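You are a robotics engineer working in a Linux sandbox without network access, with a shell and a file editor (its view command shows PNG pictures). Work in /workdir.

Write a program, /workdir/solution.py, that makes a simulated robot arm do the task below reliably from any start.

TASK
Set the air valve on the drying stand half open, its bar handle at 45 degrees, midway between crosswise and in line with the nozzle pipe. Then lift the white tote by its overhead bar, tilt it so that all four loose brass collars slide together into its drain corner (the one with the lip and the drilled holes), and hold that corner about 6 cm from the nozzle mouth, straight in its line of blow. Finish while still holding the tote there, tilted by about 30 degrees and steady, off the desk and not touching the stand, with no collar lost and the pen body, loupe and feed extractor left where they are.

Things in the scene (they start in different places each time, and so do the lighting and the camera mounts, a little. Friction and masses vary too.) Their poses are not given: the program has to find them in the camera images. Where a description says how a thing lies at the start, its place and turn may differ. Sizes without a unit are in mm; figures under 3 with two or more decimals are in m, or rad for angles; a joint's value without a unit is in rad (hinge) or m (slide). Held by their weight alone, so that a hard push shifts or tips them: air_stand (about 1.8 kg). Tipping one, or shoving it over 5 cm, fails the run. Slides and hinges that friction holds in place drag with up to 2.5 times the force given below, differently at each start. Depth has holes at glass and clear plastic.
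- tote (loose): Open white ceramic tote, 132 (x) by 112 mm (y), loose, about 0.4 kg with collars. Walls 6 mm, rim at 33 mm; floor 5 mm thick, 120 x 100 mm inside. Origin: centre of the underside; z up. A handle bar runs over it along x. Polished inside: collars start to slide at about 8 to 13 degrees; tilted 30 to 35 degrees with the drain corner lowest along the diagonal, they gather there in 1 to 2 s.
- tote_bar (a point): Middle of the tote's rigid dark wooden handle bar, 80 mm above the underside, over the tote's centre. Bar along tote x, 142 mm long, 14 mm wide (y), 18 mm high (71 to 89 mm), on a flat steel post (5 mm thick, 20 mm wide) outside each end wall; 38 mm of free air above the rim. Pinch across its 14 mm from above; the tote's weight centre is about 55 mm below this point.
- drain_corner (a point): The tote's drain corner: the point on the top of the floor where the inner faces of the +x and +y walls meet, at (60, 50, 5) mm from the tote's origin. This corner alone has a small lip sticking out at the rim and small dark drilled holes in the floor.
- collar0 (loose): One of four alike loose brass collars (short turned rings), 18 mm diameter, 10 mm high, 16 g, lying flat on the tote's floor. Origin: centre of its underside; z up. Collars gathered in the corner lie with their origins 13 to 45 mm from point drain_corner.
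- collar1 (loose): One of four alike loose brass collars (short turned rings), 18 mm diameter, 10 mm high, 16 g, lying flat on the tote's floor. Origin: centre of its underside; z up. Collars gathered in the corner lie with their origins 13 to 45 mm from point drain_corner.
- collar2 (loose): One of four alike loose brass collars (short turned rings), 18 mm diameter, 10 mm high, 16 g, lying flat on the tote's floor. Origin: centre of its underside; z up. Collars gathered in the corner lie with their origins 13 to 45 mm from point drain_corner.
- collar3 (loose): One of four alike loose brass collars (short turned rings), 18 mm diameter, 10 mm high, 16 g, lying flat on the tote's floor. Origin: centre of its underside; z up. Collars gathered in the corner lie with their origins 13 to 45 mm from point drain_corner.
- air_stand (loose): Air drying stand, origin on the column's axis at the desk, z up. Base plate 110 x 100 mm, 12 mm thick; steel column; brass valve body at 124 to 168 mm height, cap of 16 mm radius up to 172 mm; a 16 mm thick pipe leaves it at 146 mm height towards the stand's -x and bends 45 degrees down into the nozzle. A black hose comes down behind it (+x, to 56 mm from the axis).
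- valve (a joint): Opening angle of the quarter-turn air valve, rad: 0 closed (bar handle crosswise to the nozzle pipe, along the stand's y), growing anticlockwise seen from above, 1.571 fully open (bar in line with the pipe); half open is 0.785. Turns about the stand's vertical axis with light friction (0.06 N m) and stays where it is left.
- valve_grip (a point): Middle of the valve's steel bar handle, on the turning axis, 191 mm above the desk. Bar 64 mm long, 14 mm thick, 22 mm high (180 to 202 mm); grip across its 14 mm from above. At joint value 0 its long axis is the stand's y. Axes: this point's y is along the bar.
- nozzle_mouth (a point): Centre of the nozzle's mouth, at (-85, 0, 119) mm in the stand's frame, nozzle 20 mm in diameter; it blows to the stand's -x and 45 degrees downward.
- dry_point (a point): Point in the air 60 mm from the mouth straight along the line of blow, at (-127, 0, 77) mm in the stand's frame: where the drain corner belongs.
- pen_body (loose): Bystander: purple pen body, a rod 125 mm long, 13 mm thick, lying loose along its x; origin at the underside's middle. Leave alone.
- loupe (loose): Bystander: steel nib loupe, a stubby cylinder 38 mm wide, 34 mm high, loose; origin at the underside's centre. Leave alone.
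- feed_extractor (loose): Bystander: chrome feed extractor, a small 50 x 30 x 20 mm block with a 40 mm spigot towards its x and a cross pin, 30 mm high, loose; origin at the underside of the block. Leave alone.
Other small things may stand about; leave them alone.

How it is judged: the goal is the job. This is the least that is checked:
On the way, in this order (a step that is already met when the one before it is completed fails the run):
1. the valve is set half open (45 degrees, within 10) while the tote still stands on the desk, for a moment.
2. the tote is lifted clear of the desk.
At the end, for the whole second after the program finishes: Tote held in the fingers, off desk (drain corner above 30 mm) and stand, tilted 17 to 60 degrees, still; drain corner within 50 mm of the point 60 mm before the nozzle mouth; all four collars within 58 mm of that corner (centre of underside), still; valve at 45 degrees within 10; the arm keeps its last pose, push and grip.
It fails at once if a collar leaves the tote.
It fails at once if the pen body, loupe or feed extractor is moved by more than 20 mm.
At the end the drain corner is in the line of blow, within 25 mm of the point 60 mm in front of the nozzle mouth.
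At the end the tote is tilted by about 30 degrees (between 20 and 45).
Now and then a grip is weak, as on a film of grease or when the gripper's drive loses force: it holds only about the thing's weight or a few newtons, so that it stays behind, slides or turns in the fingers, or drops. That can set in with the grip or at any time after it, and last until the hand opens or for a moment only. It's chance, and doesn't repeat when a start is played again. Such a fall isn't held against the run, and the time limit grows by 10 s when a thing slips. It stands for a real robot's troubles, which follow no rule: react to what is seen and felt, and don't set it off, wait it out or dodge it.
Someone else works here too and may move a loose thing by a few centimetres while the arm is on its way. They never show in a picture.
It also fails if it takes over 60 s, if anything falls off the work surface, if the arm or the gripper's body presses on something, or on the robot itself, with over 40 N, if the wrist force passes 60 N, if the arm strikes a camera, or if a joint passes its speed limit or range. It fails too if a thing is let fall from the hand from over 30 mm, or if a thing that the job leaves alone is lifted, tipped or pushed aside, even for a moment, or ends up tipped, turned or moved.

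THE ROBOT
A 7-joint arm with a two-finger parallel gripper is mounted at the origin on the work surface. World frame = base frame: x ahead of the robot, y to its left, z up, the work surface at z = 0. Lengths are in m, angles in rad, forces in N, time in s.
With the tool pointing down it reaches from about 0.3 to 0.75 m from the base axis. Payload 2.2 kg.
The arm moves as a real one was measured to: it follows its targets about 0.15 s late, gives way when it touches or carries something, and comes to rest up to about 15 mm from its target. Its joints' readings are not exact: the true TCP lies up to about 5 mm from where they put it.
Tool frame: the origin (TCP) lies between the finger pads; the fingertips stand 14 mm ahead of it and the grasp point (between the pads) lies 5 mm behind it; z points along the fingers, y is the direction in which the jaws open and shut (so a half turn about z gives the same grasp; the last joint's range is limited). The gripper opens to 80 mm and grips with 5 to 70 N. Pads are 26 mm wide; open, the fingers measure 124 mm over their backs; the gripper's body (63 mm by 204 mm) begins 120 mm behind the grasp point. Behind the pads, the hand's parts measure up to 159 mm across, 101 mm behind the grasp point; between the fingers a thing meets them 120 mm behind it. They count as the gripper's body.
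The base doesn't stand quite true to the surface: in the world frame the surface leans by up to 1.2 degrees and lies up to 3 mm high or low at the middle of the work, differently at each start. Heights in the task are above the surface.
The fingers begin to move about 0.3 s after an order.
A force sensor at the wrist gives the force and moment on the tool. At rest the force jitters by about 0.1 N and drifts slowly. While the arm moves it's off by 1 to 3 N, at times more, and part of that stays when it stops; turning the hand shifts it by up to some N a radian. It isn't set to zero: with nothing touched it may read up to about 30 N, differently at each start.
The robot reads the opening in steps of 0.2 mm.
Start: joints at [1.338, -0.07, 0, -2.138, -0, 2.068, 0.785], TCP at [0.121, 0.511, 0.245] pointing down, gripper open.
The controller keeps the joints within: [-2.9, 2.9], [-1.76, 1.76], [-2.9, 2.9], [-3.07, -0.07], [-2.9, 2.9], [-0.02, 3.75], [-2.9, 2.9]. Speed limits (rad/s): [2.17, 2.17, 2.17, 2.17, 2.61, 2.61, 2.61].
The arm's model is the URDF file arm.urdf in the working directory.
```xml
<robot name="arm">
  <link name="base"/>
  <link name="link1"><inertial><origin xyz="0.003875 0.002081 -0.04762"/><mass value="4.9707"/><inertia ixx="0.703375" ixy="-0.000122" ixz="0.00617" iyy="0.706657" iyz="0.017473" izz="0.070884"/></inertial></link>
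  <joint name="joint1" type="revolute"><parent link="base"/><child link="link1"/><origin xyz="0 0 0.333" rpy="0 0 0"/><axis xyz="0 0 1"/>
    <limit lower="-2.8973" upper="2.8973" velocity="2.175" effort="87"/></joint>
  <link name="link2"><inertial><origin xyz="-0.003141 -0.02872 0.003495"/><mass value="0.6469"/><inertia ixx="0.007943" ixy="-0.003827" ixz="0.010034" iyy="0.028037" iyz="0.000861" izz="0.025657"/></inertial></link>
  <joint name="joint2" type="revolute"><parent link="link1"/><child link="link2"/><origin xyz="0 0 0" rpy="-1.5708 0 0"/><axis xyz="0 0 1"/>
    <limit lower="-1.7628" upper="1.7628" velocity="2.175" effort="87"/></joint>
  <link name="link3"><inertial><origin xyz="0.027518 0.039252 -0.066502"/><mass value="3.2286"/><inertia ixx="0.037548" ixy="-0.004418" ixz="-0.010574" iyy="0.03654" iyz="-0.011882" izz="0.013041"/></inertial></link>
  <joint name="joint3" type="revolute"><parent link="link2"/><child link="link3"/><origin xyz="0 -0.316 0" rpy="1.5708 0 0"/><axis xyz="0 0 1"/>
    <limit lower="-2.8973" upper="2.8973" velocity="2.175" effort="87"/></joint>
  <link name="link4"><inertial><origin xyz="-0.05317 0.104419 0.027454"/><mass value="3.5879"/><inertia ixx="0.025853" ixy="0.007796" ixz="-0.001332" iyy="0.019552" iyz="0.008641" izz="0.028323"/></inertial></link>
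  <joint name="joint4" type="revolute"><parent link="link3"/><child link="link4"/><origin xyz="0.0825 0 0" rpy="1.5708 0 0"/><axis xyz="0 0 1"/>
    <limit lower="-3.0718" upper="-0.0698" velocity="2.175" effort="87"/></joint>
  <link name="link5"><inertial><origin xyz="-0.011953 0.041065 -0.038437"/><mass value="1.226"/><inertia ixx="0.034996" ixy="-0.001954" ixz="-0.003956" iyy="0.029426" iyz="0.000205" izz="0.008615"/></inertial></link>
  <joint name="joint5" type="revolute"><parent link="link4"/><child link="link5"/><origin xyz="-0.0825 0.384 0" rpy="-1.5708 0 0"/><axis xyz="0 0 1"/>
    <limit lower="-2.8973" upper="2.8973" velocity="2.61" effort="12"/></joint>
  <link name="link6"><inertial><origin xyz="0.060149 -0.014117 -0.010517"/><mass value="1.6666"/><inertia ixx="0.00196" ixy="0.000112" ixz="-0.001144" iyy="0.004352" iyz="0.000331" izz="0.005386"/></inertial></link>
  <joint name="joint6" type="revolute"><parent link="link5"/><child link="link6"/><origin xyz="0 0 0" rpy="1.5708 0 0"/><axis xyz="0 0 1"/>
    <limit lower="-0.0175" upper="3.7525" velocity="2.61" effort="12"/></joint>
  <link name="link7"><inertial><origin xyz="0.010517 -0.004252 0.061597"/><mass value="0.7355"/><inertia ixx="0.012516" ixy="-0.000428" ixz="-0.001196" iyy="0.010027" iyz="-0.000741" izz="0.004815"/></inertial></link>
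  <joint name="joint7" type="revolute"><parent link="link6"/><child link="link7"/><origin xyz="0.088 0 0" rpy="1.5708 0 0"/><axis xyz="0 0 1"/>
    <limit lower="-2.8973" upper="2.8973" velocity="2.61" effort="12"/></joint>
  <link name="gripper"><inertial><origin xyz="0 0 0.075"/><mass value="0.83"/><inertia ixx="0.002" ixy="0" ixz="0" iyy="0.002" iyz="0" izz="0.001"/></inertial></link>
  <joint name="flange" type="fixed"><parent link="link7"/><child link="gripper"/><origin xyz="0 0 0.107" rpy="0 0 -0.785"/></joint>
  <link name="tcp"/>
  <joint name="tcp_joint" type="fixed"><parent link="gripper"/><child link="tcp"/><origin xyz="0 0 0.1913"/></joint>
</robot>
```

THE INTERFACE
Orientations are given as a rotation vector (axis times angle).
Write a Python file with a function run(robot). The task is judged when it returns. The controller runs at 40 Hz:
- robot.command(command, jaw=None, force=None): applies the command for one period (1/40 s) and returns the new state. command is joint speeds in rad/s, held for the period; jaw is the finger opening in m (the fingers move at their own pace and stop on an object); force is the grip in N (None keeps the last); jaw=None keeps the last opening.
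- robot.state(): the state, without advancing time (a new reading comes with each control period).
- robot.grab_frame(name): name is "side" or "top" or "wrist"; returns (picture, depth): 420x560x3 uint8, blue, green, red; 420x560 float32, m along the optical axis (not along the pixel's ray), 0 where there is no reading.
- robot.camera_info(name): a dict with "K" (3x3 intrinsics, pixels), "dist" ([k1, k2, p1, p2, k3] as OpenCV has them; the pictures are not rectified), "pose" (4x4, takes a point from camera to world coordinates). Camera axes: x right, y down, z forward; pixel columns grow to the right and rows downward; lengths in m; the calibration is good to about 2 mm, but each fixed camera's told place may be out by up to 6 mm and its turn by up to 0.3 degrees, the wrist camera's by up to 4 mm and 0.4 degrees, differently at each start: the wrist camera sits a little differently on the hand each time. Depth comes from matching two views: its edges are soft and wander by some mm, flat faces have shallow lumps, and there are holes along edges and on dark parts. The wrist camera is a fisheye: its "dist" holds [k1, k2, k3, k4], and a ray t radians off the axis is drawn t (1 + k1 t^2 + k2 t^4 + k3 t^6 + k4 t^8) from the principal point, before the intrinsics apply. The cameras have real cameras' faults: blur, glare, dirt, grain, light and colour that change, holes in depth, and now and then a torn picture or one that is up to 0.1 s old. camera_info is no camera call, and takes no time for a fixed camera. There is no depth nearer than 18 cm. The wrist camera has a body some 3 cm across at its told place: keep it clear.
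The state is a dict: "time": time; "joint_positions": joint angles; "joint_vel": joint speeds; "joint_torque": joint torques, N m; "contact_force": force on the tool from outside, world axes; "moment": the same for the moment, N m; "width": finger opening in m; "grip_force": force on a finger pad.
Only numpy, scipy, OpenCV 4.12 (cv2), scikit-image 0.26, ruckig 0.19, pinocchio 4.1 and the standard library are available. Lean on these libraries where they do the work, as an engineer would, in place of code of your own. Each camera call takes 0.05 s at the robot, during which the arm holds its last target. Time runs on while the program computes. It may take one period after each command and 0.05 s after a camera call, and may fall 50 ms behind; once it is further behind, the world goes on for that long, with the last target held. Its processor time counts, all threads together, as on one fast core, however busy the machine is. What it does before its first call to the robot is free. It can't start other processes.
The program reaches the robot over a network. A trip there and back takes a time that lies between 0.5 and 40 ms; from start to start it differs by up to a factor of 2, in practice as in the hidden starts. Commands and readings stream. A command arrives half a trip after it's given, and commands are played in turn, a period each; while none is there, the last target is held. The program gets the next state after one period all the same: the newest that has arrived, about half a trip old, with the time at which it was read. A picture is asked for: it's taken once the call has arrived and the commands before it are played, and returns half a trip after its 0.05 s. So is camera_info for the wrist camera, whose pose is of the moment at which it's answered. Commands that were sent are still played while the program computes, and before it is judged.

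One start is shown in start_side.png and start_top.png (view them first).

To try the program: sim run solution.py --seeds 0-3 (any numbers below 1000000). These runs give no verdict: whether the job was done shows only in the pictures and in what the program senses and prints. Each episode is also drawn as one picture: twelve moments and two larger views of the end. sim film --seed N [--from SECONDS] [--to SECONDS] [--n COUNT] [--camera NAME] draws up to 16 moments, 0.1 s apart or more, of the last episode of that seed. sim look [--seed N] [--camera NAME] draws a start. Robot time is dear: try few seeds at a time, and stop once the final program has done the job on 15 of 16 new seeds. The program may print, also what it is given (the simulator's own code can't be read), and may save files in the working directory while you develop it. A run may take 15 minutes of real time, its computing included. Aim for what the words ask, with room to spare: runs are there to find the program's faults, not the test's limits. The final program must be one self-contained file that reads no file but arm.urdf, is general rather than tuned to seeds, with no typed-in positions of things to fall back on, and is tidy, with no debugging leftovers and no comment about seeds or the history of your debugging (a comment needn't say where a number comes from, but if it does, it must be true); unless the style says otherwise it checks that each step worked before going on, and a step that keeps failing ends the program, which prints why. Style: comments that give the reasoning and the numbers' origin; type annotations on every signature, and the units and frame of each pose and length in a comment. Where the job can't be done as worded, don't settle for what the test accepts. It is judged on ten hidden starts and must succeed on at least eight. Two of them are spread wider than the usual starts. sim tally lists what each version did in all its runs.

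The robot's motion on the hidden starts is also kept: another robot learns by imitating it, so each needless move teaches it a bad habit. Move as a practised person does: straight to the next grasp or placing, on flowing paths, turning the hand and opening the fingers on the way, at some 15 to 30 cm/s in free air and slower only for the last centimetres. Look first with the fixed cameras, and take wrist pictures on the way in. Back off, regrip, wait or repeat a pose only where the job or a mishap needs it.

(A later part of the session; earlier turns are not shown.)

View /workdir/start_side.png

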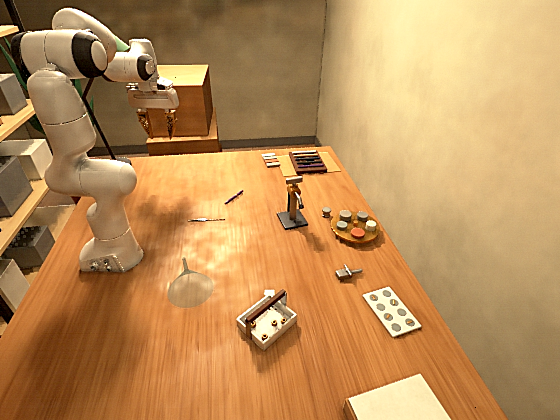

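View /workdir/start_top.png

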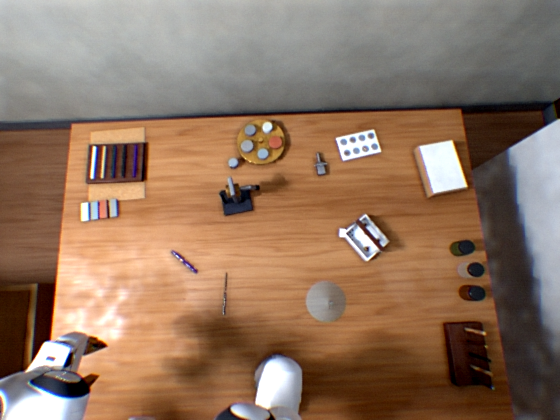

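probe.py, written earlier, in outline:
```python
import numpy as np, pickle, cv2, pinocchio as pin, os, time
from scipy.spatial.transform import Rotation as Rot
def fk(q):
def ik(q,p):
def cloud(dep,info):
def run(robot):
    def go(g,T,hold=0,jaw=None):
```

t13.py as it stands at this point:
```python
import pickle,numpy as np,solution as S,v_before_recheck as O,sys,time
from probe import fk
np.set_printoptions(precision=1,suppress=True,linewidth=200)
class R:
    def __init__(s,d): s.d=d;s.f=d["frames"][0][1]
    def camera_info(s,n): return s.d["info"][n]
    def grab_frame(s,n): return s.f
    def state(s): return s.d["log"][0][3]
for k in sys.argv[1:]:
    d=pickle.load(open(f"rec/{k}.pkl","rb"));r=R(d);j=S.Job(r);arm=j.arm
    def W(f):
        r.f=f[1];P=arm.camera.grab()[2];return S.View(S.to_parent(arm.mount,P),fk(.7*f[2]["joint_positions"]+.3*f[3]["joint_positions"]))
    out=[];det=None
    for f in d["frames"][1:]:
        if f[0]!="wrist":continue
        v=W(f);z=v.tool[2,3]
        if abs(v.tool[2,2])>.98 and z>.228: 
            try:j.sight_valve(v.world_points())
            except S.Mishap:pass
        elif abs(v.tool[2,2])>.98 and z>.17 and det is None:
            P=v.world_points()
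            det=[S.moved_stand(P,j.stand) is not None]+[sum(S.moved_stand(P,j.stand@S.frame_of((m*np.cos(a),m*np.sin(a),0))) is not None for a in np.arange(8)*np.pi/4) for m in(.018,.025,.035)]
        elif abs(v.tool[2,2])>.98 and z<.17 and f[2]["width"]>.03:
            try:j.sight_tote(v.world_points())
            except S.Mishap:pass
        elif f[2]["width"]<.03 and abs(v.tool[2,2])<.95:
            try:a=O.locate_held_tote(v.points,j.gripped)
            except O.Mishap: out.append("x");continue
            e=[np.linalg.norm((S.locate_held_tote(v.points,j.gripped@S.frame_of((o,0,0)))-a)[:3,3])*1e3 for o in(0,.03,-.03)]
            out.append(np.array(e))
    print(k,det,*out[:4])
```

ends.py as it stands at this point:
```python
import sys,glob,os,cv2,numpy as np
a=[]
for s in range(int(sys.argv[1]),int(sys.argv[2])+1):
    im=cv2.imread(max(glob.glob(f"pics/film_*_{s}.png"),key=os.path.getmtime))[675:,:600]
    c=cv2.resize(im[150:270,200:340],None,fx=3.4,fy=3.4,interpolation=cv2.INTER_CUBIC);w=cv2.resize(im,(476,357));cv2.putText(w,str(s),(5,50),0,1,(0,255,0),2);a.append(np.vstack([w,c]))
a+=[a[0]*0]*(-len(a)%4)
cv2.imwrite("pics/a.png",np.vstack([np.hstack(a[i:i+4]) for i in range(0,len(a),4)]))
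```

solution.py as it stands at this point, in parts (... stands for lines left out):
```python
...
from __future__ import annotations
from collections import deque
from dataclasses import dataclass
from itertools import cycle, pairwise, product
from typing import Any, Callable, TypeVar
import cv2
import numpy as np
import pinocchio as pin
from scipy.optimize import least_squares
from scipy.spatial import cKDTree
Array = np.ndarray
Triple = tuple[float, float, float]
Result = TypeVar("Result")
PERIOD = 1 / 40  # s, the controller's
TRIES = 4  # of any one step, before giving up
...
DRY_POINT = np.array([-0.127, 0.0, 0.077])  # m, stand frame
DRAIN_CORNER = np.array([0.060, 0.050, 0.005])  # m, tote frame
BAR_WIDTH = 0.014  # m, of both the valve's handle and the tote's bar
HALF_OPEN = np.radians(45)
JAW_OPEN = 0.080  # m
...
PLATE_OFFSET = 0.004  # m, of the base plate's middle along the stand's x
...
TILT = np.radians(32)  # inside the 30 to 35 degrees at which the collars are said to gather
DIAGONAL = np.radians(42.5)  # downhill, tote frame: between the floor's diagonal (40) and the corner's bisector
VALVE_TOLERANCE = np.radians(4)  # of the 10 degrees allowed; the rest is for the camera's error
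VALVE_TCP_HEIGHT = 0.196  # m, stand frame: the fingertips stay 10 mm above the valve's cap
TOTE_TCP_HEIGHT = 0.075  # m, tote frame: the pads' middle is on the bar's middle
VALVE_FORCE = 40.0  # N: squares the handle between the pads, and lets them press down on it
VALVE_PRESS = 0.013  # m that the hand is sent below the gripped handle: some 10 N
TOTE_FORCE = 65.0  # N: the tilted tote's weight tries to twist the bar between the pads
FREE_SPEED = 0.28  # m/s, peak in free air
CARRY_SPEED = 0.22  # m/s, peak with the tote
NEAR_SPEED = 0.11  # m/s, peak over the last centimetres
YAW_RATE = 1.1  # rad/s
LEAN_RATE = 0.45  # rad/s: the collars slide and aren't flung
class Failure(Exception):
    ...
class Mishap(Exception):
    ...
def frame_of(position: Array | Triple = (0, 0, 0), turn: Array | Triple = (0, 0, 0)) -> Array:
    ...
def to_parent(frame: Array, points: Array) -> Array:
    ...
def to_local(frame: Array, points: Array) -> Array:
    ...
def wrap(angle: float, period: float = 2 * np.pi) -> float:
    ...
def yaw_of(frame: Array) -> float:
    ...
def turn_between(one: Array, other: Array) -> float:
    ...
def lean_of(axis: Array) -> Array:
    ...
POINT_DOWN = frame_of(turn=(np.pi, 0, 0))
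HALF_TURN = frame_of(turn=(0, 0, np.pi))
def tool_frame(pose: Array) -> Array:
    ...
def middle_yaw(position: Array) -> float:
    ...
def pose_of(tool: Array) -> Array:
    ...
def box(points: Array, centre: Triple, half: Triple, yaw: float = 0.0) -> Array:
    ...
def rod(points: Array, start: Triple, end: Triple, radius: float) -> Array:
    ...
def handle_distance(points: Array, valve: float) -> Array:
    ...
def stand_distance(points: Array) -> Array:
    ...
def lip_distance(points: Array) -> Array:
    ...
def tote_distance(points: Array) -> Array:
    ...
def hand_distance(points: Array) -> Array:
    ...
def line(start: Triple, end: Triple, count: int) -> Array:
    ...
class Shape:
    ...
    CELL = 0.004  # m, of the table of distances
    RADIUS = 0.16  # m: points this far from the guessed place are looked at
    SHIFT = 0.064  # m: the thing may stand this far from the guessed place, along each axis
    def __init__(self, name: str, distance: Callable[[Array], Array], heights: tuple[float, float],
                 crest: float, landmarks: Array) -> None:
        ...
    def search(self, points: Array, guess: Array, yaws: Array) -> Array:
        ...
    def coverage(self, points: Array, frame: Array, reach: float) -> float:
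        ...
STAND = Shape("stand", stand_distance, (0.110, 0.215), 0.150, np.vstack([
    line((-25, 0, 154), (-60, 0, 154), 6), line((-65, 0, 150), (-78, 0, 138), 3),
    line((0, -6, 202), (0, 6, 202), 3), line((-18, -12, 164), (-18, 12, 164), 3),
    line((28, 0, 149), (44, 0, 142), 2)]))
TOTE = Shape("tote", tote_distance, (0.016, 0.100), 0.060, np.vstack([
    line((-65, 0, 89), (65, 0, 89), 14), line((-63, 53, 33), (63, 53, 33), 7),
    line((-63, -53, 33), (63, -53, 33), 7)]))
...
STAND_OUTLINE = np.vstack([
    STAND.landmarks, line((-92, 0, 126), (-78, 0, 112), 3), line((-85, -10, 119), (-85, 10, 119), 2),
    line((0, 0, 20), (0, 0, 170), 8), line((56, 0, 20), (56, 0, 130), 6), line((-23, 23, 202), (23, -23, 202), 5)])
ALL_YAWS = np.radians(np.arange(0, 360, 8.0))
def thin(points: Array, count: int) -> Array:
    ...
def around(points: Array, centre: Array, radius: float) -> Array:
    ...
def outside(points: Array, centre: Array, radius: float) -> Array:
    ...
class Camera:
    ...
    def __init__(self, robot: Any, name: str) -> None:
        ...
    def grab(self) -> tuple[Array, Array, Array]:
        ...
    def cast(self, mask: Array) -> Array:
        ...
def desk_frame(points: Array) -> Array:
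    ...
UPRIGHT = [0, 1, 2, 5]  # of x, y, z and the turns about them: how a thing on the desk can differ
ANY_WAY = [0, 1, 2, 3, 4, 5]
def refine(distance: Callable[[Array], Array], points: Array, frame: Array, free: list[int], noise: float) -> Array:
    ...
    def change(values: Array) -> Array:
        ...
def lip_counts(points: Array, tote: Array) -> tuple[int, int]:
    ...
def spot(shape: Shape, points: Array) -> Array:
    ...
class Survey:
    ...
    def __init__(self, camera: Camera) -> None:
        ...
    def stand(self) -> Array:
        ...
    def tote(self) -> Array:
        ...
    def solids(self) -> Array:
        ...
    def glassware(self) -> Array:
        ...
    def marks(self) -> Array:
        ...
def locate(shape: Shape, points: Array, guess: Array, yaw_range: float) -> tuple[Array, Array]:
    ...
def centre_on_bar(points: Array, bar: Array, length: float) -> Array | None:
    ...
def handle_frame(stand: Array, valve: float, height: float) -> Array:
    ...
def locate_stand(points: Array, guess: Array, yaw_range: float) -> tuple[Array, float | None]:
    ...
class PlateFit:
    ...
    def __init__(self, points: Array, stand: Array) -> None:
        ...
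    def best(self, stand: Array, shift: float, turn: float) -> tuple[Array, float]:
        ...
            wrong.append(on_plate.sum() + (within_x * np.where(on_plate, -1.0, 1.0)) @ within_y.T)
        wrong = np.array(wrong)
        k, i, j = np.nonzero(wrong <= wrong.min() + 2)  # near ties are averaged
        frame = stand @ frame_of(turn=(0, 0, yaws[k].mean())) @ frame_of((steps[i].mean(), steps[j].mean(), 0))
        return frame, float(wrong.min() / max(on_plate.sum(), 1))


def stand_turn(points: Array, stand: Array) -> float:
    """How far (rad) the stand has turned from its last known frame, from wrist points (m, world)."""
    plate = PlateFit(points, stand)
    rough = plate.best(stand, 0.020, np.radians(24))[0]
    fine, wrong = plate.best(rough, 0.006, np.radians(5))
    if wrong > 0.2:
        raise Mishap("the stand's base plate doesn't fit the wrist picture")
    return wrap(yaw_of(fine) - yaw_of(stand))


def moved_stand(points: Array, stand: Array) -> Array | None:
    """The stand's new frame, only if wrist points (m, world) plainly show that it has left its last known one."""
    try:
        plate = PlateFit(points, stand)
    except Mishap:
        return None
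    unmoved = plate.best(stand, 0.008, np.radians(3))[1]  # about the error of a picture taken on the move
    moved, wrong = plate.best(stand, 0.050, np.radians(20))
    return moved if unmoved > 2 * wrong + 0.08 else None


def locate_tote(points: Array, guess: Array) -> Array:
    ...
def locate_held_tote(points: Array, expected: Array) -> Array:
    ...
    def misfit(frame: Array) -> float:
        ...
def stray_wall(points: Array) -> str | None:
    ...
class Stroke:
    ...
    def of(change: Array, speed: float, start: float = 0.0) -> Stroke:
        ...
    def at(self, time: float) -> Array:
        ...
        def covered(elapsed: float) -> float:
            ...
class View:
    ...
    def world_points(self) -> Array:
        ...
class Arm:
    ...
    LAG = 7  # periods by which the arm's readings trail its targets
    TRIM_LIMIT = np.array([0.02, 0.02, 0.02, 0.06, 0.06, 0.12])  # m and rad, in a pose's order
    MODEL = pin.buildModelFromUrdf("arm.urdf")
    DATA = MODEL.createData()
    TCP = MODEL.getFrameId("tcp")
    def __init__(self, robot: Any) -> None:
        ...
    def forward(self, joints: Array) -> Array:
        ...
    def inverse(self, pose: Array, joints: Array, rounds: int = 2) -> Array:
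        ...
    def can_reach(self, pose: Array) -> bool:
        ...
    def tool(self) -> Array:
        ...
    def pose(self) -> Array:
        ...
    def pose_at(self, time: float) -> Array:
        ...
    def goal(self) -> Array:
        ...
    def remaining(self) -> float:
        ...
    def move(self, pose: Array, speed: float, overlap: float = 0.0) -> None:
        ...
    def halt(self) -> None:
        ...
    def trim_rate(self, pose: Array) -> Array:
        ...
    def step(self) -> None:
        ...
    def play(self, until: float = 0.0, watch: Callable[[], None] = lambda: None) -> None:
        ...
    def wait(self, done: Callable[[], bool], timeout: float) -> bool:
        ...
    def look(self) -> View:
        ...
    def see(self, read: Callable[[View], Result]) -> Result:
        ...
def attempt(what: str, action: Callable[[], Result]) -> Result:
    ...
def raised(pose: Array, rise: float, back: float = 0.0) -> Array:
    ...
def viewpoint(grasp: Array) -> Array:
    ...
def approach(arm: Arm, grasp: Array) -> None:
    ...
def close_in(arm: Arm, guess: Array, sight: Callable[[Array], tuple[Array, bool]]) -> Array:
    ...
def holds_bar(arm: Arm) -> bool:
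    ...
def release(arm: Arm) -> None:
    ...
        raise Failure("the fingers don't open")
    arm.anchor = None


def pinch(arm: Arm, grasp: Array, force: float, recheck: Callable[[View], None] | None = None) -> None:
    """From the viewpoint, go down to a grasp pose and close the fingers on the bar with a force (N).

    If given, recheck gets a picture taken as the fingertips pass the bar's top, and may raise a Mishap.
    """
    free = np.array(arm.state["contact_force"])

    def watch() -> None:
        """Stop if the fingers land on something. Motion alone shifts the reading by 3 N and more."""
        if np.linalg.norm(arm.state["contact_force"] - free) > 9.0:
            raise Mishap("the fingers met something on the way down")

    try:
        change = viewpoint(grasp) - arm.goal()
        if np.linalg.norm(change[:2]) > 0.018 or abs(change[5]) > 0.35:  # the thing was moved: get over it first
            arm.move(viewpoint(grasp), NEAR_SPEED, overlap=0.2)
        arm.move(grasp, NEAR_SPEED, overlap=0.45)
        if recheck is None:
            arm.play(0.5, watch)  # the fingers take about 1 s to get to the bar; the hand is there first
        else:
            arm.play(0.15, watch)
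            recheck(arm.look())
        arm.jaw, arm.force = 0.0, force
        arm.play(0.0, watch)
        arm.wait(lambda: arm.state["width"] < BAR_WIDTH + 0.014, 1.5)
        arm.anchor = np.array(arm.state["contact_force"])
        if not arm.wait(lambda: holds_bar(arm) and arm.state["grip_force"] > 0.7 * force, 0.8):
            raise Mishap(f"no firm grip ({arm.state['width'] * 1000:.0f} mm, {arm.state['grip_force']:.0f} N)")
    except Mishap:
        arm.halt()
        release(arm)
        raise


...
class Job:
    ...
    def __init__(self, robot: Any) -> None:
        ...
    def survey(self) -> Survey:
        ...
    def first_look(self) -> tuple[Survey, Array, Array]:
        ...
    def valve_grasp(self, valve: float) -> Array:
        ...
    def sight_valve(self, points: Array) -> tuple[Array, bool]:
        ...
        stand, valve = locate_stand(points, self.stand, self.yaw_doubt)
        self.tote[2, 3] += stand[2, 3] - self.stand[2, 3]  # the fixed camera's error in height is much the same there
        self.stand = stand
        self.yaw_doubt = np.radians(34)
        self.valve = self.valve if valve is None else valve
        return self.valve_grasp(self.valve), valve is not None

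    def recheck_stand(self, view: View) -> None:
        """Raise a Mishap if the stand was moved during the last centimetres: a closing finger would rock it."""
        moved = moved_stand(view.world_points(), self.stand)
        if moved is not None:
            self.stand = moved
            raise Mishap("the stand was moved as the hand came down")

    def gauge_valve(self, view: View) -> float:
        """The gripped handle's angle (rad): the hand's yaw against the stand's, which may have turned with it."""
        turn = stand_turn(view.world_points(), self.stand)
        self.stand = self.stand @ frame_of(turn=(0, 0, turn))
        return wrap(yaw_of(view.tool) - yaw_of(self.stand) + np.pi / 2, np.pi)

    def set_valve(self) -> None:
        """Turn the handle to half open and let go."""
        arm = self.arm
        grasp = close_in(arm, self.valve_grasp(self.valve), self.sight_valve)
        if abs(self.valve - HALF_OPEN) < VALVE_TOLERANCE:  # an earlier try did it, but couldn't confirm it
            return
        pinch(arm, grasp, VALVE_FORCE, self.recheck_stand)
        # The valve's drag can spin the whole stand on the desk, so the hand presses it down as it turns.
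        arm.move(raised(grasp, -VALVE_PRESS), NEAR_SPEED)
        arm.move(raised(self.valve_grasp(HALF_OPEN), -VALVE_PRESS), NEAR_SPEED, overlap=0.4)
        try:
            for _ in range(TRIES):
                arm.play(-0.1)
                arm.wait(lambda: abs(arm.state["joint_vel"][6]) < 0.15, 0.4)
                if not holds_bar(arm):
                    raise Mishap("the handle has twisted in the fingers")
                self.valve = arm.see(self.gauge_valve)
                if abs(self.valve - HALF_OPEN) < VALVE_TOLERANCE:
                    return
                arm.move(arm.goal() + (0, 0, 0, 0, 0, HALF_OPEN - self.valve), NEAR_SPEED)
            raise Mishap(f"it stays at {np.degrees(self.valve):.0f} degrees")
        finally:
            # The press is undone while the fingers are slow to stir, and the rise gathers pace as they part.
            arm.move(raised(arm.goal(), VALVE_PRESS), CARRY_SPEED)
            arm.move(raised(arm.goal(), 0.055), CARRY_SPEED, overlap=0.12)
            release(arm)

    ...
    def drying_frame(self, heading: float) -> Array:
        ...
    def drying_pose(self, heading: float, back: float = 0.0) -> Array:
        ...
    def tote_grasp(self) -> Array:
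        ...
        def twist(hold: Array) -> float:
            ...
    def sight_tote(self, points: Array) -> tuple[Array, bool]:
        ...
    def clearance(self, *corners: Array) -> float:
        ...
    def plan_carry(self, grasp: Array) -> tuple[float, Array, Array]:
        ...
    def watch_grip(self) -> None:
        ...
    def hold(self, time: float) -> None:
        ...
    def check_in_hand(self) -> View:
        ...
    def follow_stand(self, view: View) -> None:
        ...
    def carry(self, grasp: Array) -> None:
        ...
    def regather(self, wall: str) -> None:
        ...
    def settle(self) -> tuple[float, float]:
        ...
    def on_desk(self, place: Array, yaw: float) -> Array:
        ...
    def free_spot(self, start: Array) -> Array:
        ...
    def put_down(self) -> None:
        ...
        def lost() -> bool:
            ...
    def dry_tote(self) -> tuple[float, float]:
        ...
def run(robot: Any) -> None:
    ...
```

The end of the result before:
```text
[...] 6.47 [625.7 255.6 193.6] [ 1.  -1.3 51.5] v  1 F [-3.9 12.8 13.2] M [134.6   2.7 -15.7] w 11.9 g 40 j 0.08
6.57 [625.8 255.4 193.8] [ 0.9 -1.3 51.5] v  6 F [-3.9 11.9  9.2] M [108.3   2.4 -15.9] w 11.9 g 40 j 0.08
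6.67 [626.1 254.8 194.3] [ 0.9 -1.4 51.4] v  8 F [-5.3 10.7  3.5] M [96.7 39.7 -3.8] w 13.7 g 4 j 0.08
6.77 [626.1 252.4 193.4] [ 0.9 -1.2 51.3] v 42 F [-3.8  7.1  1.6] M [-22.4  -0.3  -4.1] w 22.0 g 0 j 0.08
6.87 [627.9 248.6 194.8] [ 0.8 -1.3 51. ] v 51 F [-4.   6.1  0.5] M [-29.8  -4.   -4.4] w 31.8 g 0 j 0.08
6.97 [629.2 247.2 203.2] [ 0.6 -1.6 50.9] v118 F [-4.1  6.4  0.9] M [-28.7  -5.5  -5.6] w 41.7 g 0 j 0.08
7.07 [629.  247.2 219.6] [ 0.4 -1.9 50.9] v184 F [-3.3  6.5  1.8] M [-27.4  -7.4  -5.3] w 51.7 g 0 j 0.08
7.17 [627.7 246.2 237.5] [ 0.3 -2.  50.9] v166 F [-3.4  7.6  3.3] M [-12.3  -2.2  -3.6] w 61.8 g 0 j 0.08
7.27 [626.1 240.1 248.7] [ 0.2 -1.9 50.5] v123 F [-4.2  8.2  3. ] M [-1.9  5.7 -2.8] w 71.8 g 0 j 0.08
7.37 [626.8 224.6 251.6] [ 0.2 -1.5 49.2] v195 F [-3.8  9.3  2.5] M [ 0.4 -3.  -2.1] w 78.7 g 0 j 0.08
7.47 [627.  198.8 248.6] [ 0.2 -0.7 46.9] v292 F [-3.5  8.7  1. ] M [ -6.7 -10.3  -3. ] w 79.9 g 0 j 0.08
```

```bash
cd /workdir && cat > t14.py <<'EOF'
import pickle,numpy as np,solution as S,sys,time,cv2
from probe import fk
np.set_printoptions(precision=2,suppress=True,linewidth=220)
exec(open("t13.py").read().split("np.set_printoptions")[1].split("\n",1)[1].split("for k in")[0])
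ims=[]
for k in sys.argv[1:]:
    d=pickle.load(open(f"rec/{k}.pkl","rb"));r=R(d);j=S.Job(r);arm=j.arm
    def W(f):
        r.f=f[1];P=arm.camera.grab()[2];return S.View(S.to_parent(arm.mount,P),fk(.7*f[2]["joint_positions"]+.3*f[3]["joint_positions"]))
    for f in d["frames"][1:]:
        if f[0]!="wrist":continue
        v=W(f);z=v.tool[2,3]
        if abs(v.tool[2,2])>.98 and z>.228: 
            try:j.sight_valve(v.world_points())
            except S.Mishap:pass
        elif abs(v.tool[2,2])>.98 and z>.17:
            p=S.PlateFit(v.world_points(),j.stand)
            def q(g):
                u=p.best(g,.008,np.radians(3))[1];m,w=p.best(g,.05,np.radians(20));return u,w,np.linalg.norm((m-j.stand)[:2,3])*1e3
            a=np.array([q(j.stand@S.frame_of((.025*np.cos(a),.025*np.sin(a),0))) for a in np.arange(8)*np.pi/4])
            print(k,"%.1f"%f[2]["time"],np.array(q(j.stand)),a[:,0],a[:,1].max().round(2),a[:,2].round())
            L=S.to_local(j.stand,p.points);im=np.zeros((240,240,3),np.uint8)
            for (x,y,_),o in zip(L,p.on_plate): im[int(120-y*990),int(120+x*990)]=(0,255,0) if o else (255,100,100)
            cv2.rectangle(im,(69,70),(179,170),(0,0,255));ims.append(im)
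ims+=[ims[0]*0]*(-len(ims)%6)
cv2.imwrite("pics/a.png",np.vstack([np.hstack(ims[i:i+6]) for i in range(0,len(ims),6)]))
j.held=j.gripped=np.linalg.inv(S.frame_of((0,0,.075))@S.POINT_DOWN)
print("tote-stand clearance",S.tote_distance(S.to_local(j.drying_frame(0),S.to_parent(j.stand,S.STAND_OUTLINE))).min())
EOF
python t14.py $(ls -t rec | head -9 | sed 's/.pkl//')
```

View /workdir/pics/a.png

```text
f8653 3.7 [0.06 0.05 0.  ] [0.26 0.23 0.14 0.25 0.3  0.66 0.67 0.64] 0.07 [1. 2. 0. 4. 1. 3. 0. 2.]
f8653 6.2 [0.09 0.06 9.  ] [0.44 0.2  0.12 0.19 0.19 0.62 0.62 0.75] 0.03 [8. 7. 8. 9. 8. 8. 6. 7.]
4226c 3.6 [ 0.34  0.08 29.26] [0.38 1.   0.68 1.4  0.77 0.36 0.05 0.07] 0.1 [30. 28. 28. 29. 27. 28. 27. 29.]
4226c 5.3 [0.05 0.03 0.  ] [0.24 0.19 0.13 0.25 0.3  0.71 0.57 0.63] 0.08 [1. 2. 1. 2. 0. 2. 1. 2.]
4226c 7.9 [0.05 0.03 0.  ] [0.35 0.23 0.12 0.2  0.18 0.52 0.69 0.76] 0.06 [1. 1. 1. 2. 0. 1. 1. 0.]
60b62 5.3 [0.06 0.02 0.  ] [0.33 0.25 0.13 0.2  0.19 0.55 0.65 0.79] 0.05 [1. 2. 1. 2. 0. 2. 1. 3.]
60b62 5.4 [0.05 0.03 0.  ] [0.34 0.25 0.13 0.19 0.19 0.55 0.6  0.84] 0.05 [1. 3. 0. 1. 0. 3. 1. 4.]
60b62 5.5 [0.06 0.01 0.  ] [0.36 0.25 0.13 0.18 0.17 0.51 0.66 0.82] 0.05 [1. 1. 1. 1. 0. 1. 0. 3.]
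728c6 5.6 [0.05 0.04 0.  ] [0.33 0.23 0.14 0.19 0.18 0.45 0.56 0.72] 0.05 [1. 2. 1. 1. 1. 3. 2. 5.]
eeab3 5.4 [0.07 0.03 0.  ] [0.32 0.23 0.14 0.22 0.23 0.53 0.76 0.89] 0.07 [1. 2. 0. 1. 0. 2. 1. 3.]
d4668 5.2 [0.05 0.01 0.  ] [0.32 0.27 0.14 0.17 0.17 0.49 0.58 0.86] 0.04 [3. 2. 3. 3. 2. 4. 1. 3.]
75e9c 5.3 [0.05 0.03 0.  ] [0.31 0.25 0.14 0.2  0.19 0.46 0.67 0.77] 0.06 [1. 2. 1. 2. 1. 2. 1. 4.]
0ada3 5.5 [0.07 0.03 5.  ] [0.33 0.26 0.13 0.19 0.2  0.55 0.65 0.79] 0.06 [2. 4. 2. 4. 4. 3. 0. 3.]
01c90 5.5 [0.05 0.03 0.  ] [0.31 0.2  0.11 0.21 0.23 0.52 0.72 0.79] 0.06 [3. 4. 4. 4. 2. 4. 4. 3.]
tote-stand clearance 0.027874202909840648
```

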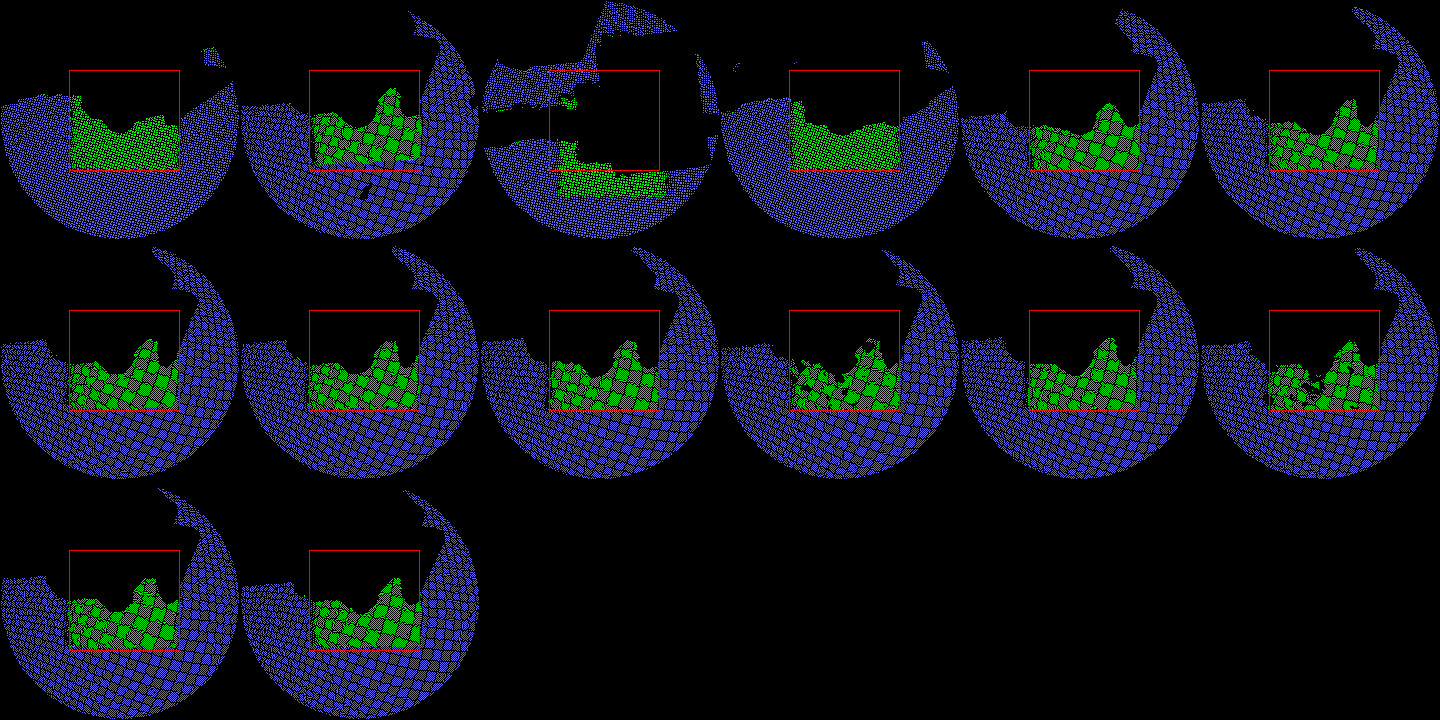

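```bash
cd /workdir && cp solution.py v_recheck1.py && cat > e_late2.py <<'EOF'
exec(open("ed.py").read())
between("def stand_turn(","def moved_stand(",'''def stand_by_plate(points: Array, stand: Array) -> Array:
    """The stand's frame near its last known one, from wrist points (m, world) seen with the hand at its handle."""
    plate, frame = PlateFit(points, stand), stand
    for shift, turn in ((0.050, 24), (0.012, 10), (0.006, 5)):  # m and degrees, from coarse to fine
        frame, wrong = plate.best(frame, shift, np.radians(turn))
    if wrong > 0.2:
        raise Mishap("the stand's base plate doesn't fit the wrist picture")
    if np.linalg.norm((frame - stand)[:3, 3]) < 0.006:  # within this fit's error: the known place is the better one
        frame[:3, 3] = stand[:3, 3]
    return frame


''')
between("    def recheck_stand(","    def set_valve(",'''    def recheck_stand(self, view: View) -> None:
        """Raise a Mishap if the stand has been moved under the hand: gripped off its axis, it would be rocked."""
        try:
            stand = stand_by_plate(view.world_points(), self.stand)
        except Mishap:  # a spoilt picture says nothing, and more looks follow
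            return
        if np.linalg.norm((stand - self.stand)[:3, 3]) > 0.012:  # twice the fit's error
            self.stand = stand
            raise Mishap("the stand was moved as the hand came down")

    def gauge_valve(self, view: View) -> float:
        """The gripped handle's angle (rad): the hand's yaw against the stand's, which may have turned with it."""
        self.stand = stand_by_plate(view.world_points(), self.stand)
        return wrap(yaw_of(view.tool) - yaw_of(self.stand) + np.pi / 2, np.pi)

''')
rep('''    If given, recheck gets a picture taken as the fingertips pass the bar's top, and may raise a Mishap.
''','''    If given, recheck gets a picture just before the fingers close and one after, and may raise a Mishap.
''')
rep('''        arm.wait(lambda: arm.state["width"] < BAR_WIDTH + 0.014, 1.5)
        arm.anchor = np.array(arm.state["contact_force"])
        if not arm.wait(lambda: holds_bar(arm) and arm.state["grip_force"] > 0.7 * force, 0.8):
            raise Mishap(f"no firm grip ({arm.state['width'] * 1000:.0f} mm, {arm.state['grip_force']:.0f} N)")
''','''        untouched = np.array(arm.state["contact_force"])
        # From the first touch on, the hand gives way to the bar.
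        arm.wait(lambda: arm.state["width"] < BAR_WIDTH + 0.014 or arm.state["grip_force"] > 1.5, 1.5)
        arm.anchor = untouched
        if not arm.wait(lambda: holds_bar(arm) and arm.state["grip_force"] > 0.7 * force, 1.0):
            raise Mishap(f"no firm grip ({arm.state['width'] * 1000:.0f} mm, {arm.state['grip_force']:.0f} N)")
        if recheck is not None:
            recheck(arm.look())
''')
save()
EOF
python e_late2.py && cat > t15.py <<'EOF'
import pickle,numpy as np,solution as S,v_recheck1 as O,sys,time,cv2
from probe import fk
np.set_printoptions(precision=1,suppress=True,linewidth=220)
exec(open("t13.py").read().split("np.set_printoptions")[1].split("\n",1)[1].split("for k in")[0])
for k in sys.argv[1:]:
    d=pickle.load(open(f"rec/{k}.pkl","rb"));r=R(d);j=S.Job(r);arm=j.arm
    def W(f):
        r.f=f[1];P=arm.camera.grab()[2];return S.View(S.to_parent(arm.mount,P),fk(.7*f[2]["joint_positions"]+.3*f[3]["joint_positions"]))
    g=[s["grip_force"] for _,_,_,s in d["log"] if s["width"]>.03 and s["time"]>7]
    for f in d["frames"][1:]:
        if f[0]!="wrist":continue
        v=W(f);z=v.tool[2,3]
        if abs(v.tool[2,2])>.98 and z>.228: 
            try:j.sight_valve(v.world_points())
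            except S.Mishap:pass
        elif abs(v.tool[2,2])>.98 and z>.17:
            P=v.world_points()
            try:o=np.degrees(O.stand_turn(P,j.stand))
            except O.Mishap:o=np.nan
            def q(g):
                try:m=S.stand_by_plate(P,g)
                except S.Mishap:return np.nan,np.nan
                return np.degrees(S.wrap(S.yaw_of(m)-S.yaw_of(j.stand))),np.linalg.norm((m-j.stand)[:2,3])*1e3
            t=time.process_time();b=q(j.stand);t=time.process_time()-t
            a=np.array([q(j.stand@S.frame_of((.035*np.cos(a),.035*np.sin(a),0),(0,0,.2*np.cos(3*a)))) for a in np.arange(8)*np.pi/4])
            print(k,"%.1f old %.1f"%(f[2]["time"],o),np.array(b),"%.0fms"%(t*1e3),a[:,0],a[:,1].round(),"freegrip %.2f"%max(g))
EOF
python t15.py $(ls -t rec | head -18 | sed 's/.pkl//')
```

```text
f8653 3.7 old -0.9 [-0.4  0. ] 49ms [-1.2 -0.6 -1.  -1.  -0.6 -0.8 -0.8 -1.2] [2. 2. 2. 2. 1. 1. 1. 2.] freegrip 0.00
f8653 6.2 old 2.8 [3.6 7.7] 48ms [3.2 3.2 3.3 3.  3.3 2.6 3.5 2.9] [7. 8. 7. 8. 8. 7. 8. 8.] freegrip 0.00
4226c 3.6 old -5.0 [-0.4 29. ] 46ms [-0.5 -0.4  nan -0.3 -0.7 -0.6 -0.5 -0.6] [29. 29. nan 29. 29. 29. 29. 29.] freegrip 0.00
4226c 5.3 old 0.2 [0.5 0. ] 48ms [0.3 0.4 0.6 0.3 0.5 0.4 0.8 0. ] [1. 1. 1. 1. 1. 1. 1. 2.] freegrip 0.00
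4226c 7.9 old 0.0 [0.5 0. ] 48ms [0.8 0.7 0.8 1.3 1.  0.3 0.5 0.1] [1. 1. 1. 2. 1. 1. 2. 2.] freegrip 0.00
60b62 5.3 old -0.2 [0.2 0. ] 48ms [ 0.9  0.8  0.7  0.6 -0.  -0.3  0.1  0.1] [1. 1. 1. 2. 1. 1. 2. 1.] freegrip 0.00
60b62 5.4 old 0.6 [0.5 0. ] 49ms [ 0.1  0.1  0.6  0.2  0.3 -0.  -0.5 -0.2] [1. 1. 2. 1. 1. 1. 1. 1.] freegrip 0.00
60b62 5.5 old 1.1 [0. 0.] 48ms [0.2 0.6 0.1 0.6 0.9 0.7 1.2 0.5] [1. 1. 2. 1. 0. 1. 2. 1.] freegrip 0.00
728c6 5.6 old 0.2 [-0.3  0. ] 48ms [-0.3 -0.4 -0.2 -0.3  0.2  0.1  0.2 -0.1] [2. 1. 2. 1. 2. 2. 2. 2.] freegrip 0.00
eeab3 5.4 old 0.0 [-0.6  0. ] 48ms [ 0.2  0.6  0.6 -0.  -0.6 -0.  -0.5  0.1] [1. 2. 1. 2. 2. 2. 2. 1.] freegrip 0.00
d4668 5.2 old 0.1 [0.9 0. ] 49ms [1.2 0.6 0.6 0.8 1.1 0.8 0.3 0.7] [3. 2. 2. 2. 3. 2. 2. 3.] freegrip 0.00
75e9c 5.3 old 1.2 [1.2 0. ] 48ms [1.3 1.3 0.3 1.1 1.2 0.8 1.1 1.4] [2. 2. 2. 1. 2. 1. 2. 2.] freegrip 0.00
0ada3 5.5 old -0.6 [1. 0.] 48ms [-0.1 -0.   0.2  0.1 -0.5 -0.1  0.2 -0.2] [2. 2. 2. 2. 2. 2. 2. 2.] freegrip 0.00
01c90 5.5 old 0.4 [0.6 0. ] 48ms [ 0.1  0.3 -0.   0.8  1.1  0.5  0.3  0.4] [4. 4. 4. 4. 3. 4. 4. 4.] freegrip 0.00
9417f 6.1 old 0.8 [0.2 0. ] 47ms [0.4 0.4 0.  0.1 0.3 1.2 1.2 0.4] [2. 2. 2. 2. 2. 1. 1. 2.] freegrip 0.00
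78007 5.9 old -0.3 [0.4 0. ] 48ms [ 0.6  0.6  0.8 -0.1  0.6  0.1  0.   0.3] [1. 1. 1. 1. 1. 1. 1. 1.] freegrip 0.00
27a28 6.3 old 1.1 [1. 0.] 48ms [1.3 1.3 1.3 1.4 0.9 1.2 1.5 1.4] [1. 1. 0. 1. 1. 0. 1. 1.] freegrip 0.00
7ca07 5.4 old -0.5 [0.6 0. ] 48ms [ 0.2  0.5 -0.7 -0.4 -0.1 -1.2 -0.1 -0.2] [1. 1. 2. 1. 1. 2. 1. 1.] freegrip 0.00
39e71 4.9 old -0.5 [-0.8  0. ] 47ms [-0.7 -0.2 -0.3 -0.1 -0.4 -0.2 -0.2 -0.4] [2. 2. 2. 3. 3. 3. 3. 2.] freegrip 0.00
6f846 5.5 old 0.5 [1. 0.] 48ms [0.7 0.4 1.  0.6 1.  1.1 0.7 1. ] [2. 2. 2. 2. 2. 2. 2. 2.] freegrip 0.00
99eae 5.8 old -0.1 [-0.1  0. ] 49ms [ 0.2 -0.4 -0.4 -0.7 -0.1  0.1 -0.   0.1] [3. 3. 3. 3. 3. 3. 3. 3.] freegrip 0.00
99eae 5.9 old -1.2 [0. 0.] 49ms [-0.8 -0.3 -1.  -0.5  0.2 -1.4 -0.  -0.9] [3. 3. 3. 3. 2. 3. 3. 3.] freegrip 0.00
99eae 6.0 old -1.0 [-0.3  0. ] 48ms [-1.  -0.7 -1.2 -0.7 -0.9 -0.  -0.8 -0.7] [3. 3. 3. 2. 2. 2. 3. 3.] freegrip 0.00
99eae 11.3 old 1.0 [1.9 0. ] 48ms [0.  2.  1.5 1.1 1.4 1.  1.6 1.1] [3. 2. 2. 2. 2. 2. 2. 2.] freegrip 0.00
99eae 11.4 old 2.4 [1.4 0. ] 57ms [2.6 0.9 1.8 2.  1.9 2.2 1.8 1.3] [2. 2. 2. 2. 2. 2. 1. 2.] freegrip 0.00
99eae 11.6 old 2.4 [1.3 0. ] 48ms [1.9 1.3 1.4 1.1 1.7 2.7 1.3 1.6] [3. 2. 3. 3. 2. 2. 2. 2.] freegrip 0.00
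99eae 15.8 old -0.9 [-0.8  0. ] 48ms [ 0.1 -0.4 -0.8 -0.2 -0.2  0.5 -0.8 -0.8] [2. 3. 3. 2. 2. 2. 2. 2.] freegrip 0.00
99eae 15.9 old -0.2 [-0.4  0. ] 48ms [-0.9 -1.4 -0.4 -0.7 -1.2 -0.5 -0.3 -0.3] [3. 3. 3. 3. 3. 3. 3. 3.] freegrip 0.00
99eae 16.0 old 0.9 [0.2 0. ] 48ms [ 0.3  0.3 -0.1  0.4  0.6  1.2  0.4  0.9] [2. 2. 2. 2. 2. 2. 2. 2.] freegrip 0.00
99eae 20.3 old 0.8 [0.7 0. ] 48ms [1.3 1.3 0.8 0.5 1.7 1.4 1.  1.5] [3. 2. 2. 3. 2. 3. 3. 2.] freegrip 0.00
99eae 20.4 old 0.6 [0.7 0. ] 47ms [ 0.9  1.1  1.6  0.9  1.2  1.3  0.9 -0. ] [2. 3. 2. 3. 2. 2. 3. 3.] freegrip 0.00
99eae 20.5 old 1.0 [0.8 0. ] 57ms [-0.   0.6  0.9  0.7  0.5  0.2 -0.   0.2] [3. 3. 2. 2. 3. 3. 3. 3.] freegrip 0.00
e265f 6.0 old 0.7 [1.1 0. ] 48ms [ 0.2  1.5  1.3  0.7 -0.   0.9  0.1  0.5] [2. 2. 1. 2. 2. 2. 2. 1.] freegrip 0.00
e265f 6.1 old 1.8 [1.2 0. ] 48ms [1.8 1.5 1.6 1.7 1.1 1.6 0.9 1. ] [2. 2. 2. 2. 1. 2. 1. 1.] freegrip 0.00
e265f 6.2 old 0.9 [0.9 0. ] 57ms [1.4 0.7 1.1 0.4 1.5 0.3 0.3 0.6] [2. 1. 2. 1. 1. 1. 1. 1.] freegrip 0.00
e265f 11.6 old 1.7 [1.9 0. ] 57ms [2.  1.7 1.7 1.6 2.2 2.2 2.2 1.2] [0. 0. 0. 0. 1. 1. 0. 1.] freegrip 0.00
e265f 11.7 old 1.3 [2.1 0. ] 57ms [1.9 1.8 2.  1.6 1.6 1.5 1.6 1.5] [1. 1. 1. 1. 1. 0. 0. 1.] freegrip 0.00
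e265f 11.8 old 2.0 [2. 0.] 49ms [1.7 2.  2.1 2.5 1.3 2.  1.7 1. ] [1. 1. 1. 0. 1. 1. 1. 1.] freegrip 0.00
e265f 16.1 old 2.4 [1.6 0. ] 49ms [1.5 1.3 1.5 2.1 1.4 2.  1.9 1.7] [1. 1. 1. 1. 2. 1. 1. 1.] freegrip 0.00
e265f 16.2 old 1.2 [1.5 0. ] 75ms [1.2 1.6 1.4 2.1 0.8 1.  0.7 1. ] [2. 2. 1. 1. 2. 2. 2. 1.] freegrip 0.00
e265f 16.3 old 1.6 [0.9 0. ] 48ms [1.5 1.2 1.9 1.6 0.7 0.9 1.5 1.1] [1. 1. 1. 1. 2. 2. 1. 2.] freegrip 0.00
e265f 20.6 old 1.1 [0.4 0. ] 48ms [1.1 1.1 1.1 0.9 1.4 1.  1.2 1.3] [2. 2. 2. 3. 2. 2. 2. 2.] freegrip 0.00
e265f 20.7 old 0.5 [0.9 0. ] 49ms [0.6 0.9 0.8 1.3 0.6 0.6 0.3 0.8] [3. 2. 2. 2. 1. 2. 2. 2.] freegrip 0.00
e265f 20.8 old 1.0 [1. 0.] 48ms [1.3 1.3 1.5 0.7 1.2 1.1 0.8 0.9] [2. 2. 2. 2. 2. 2. 2. 2.] freegrip 0.00
```

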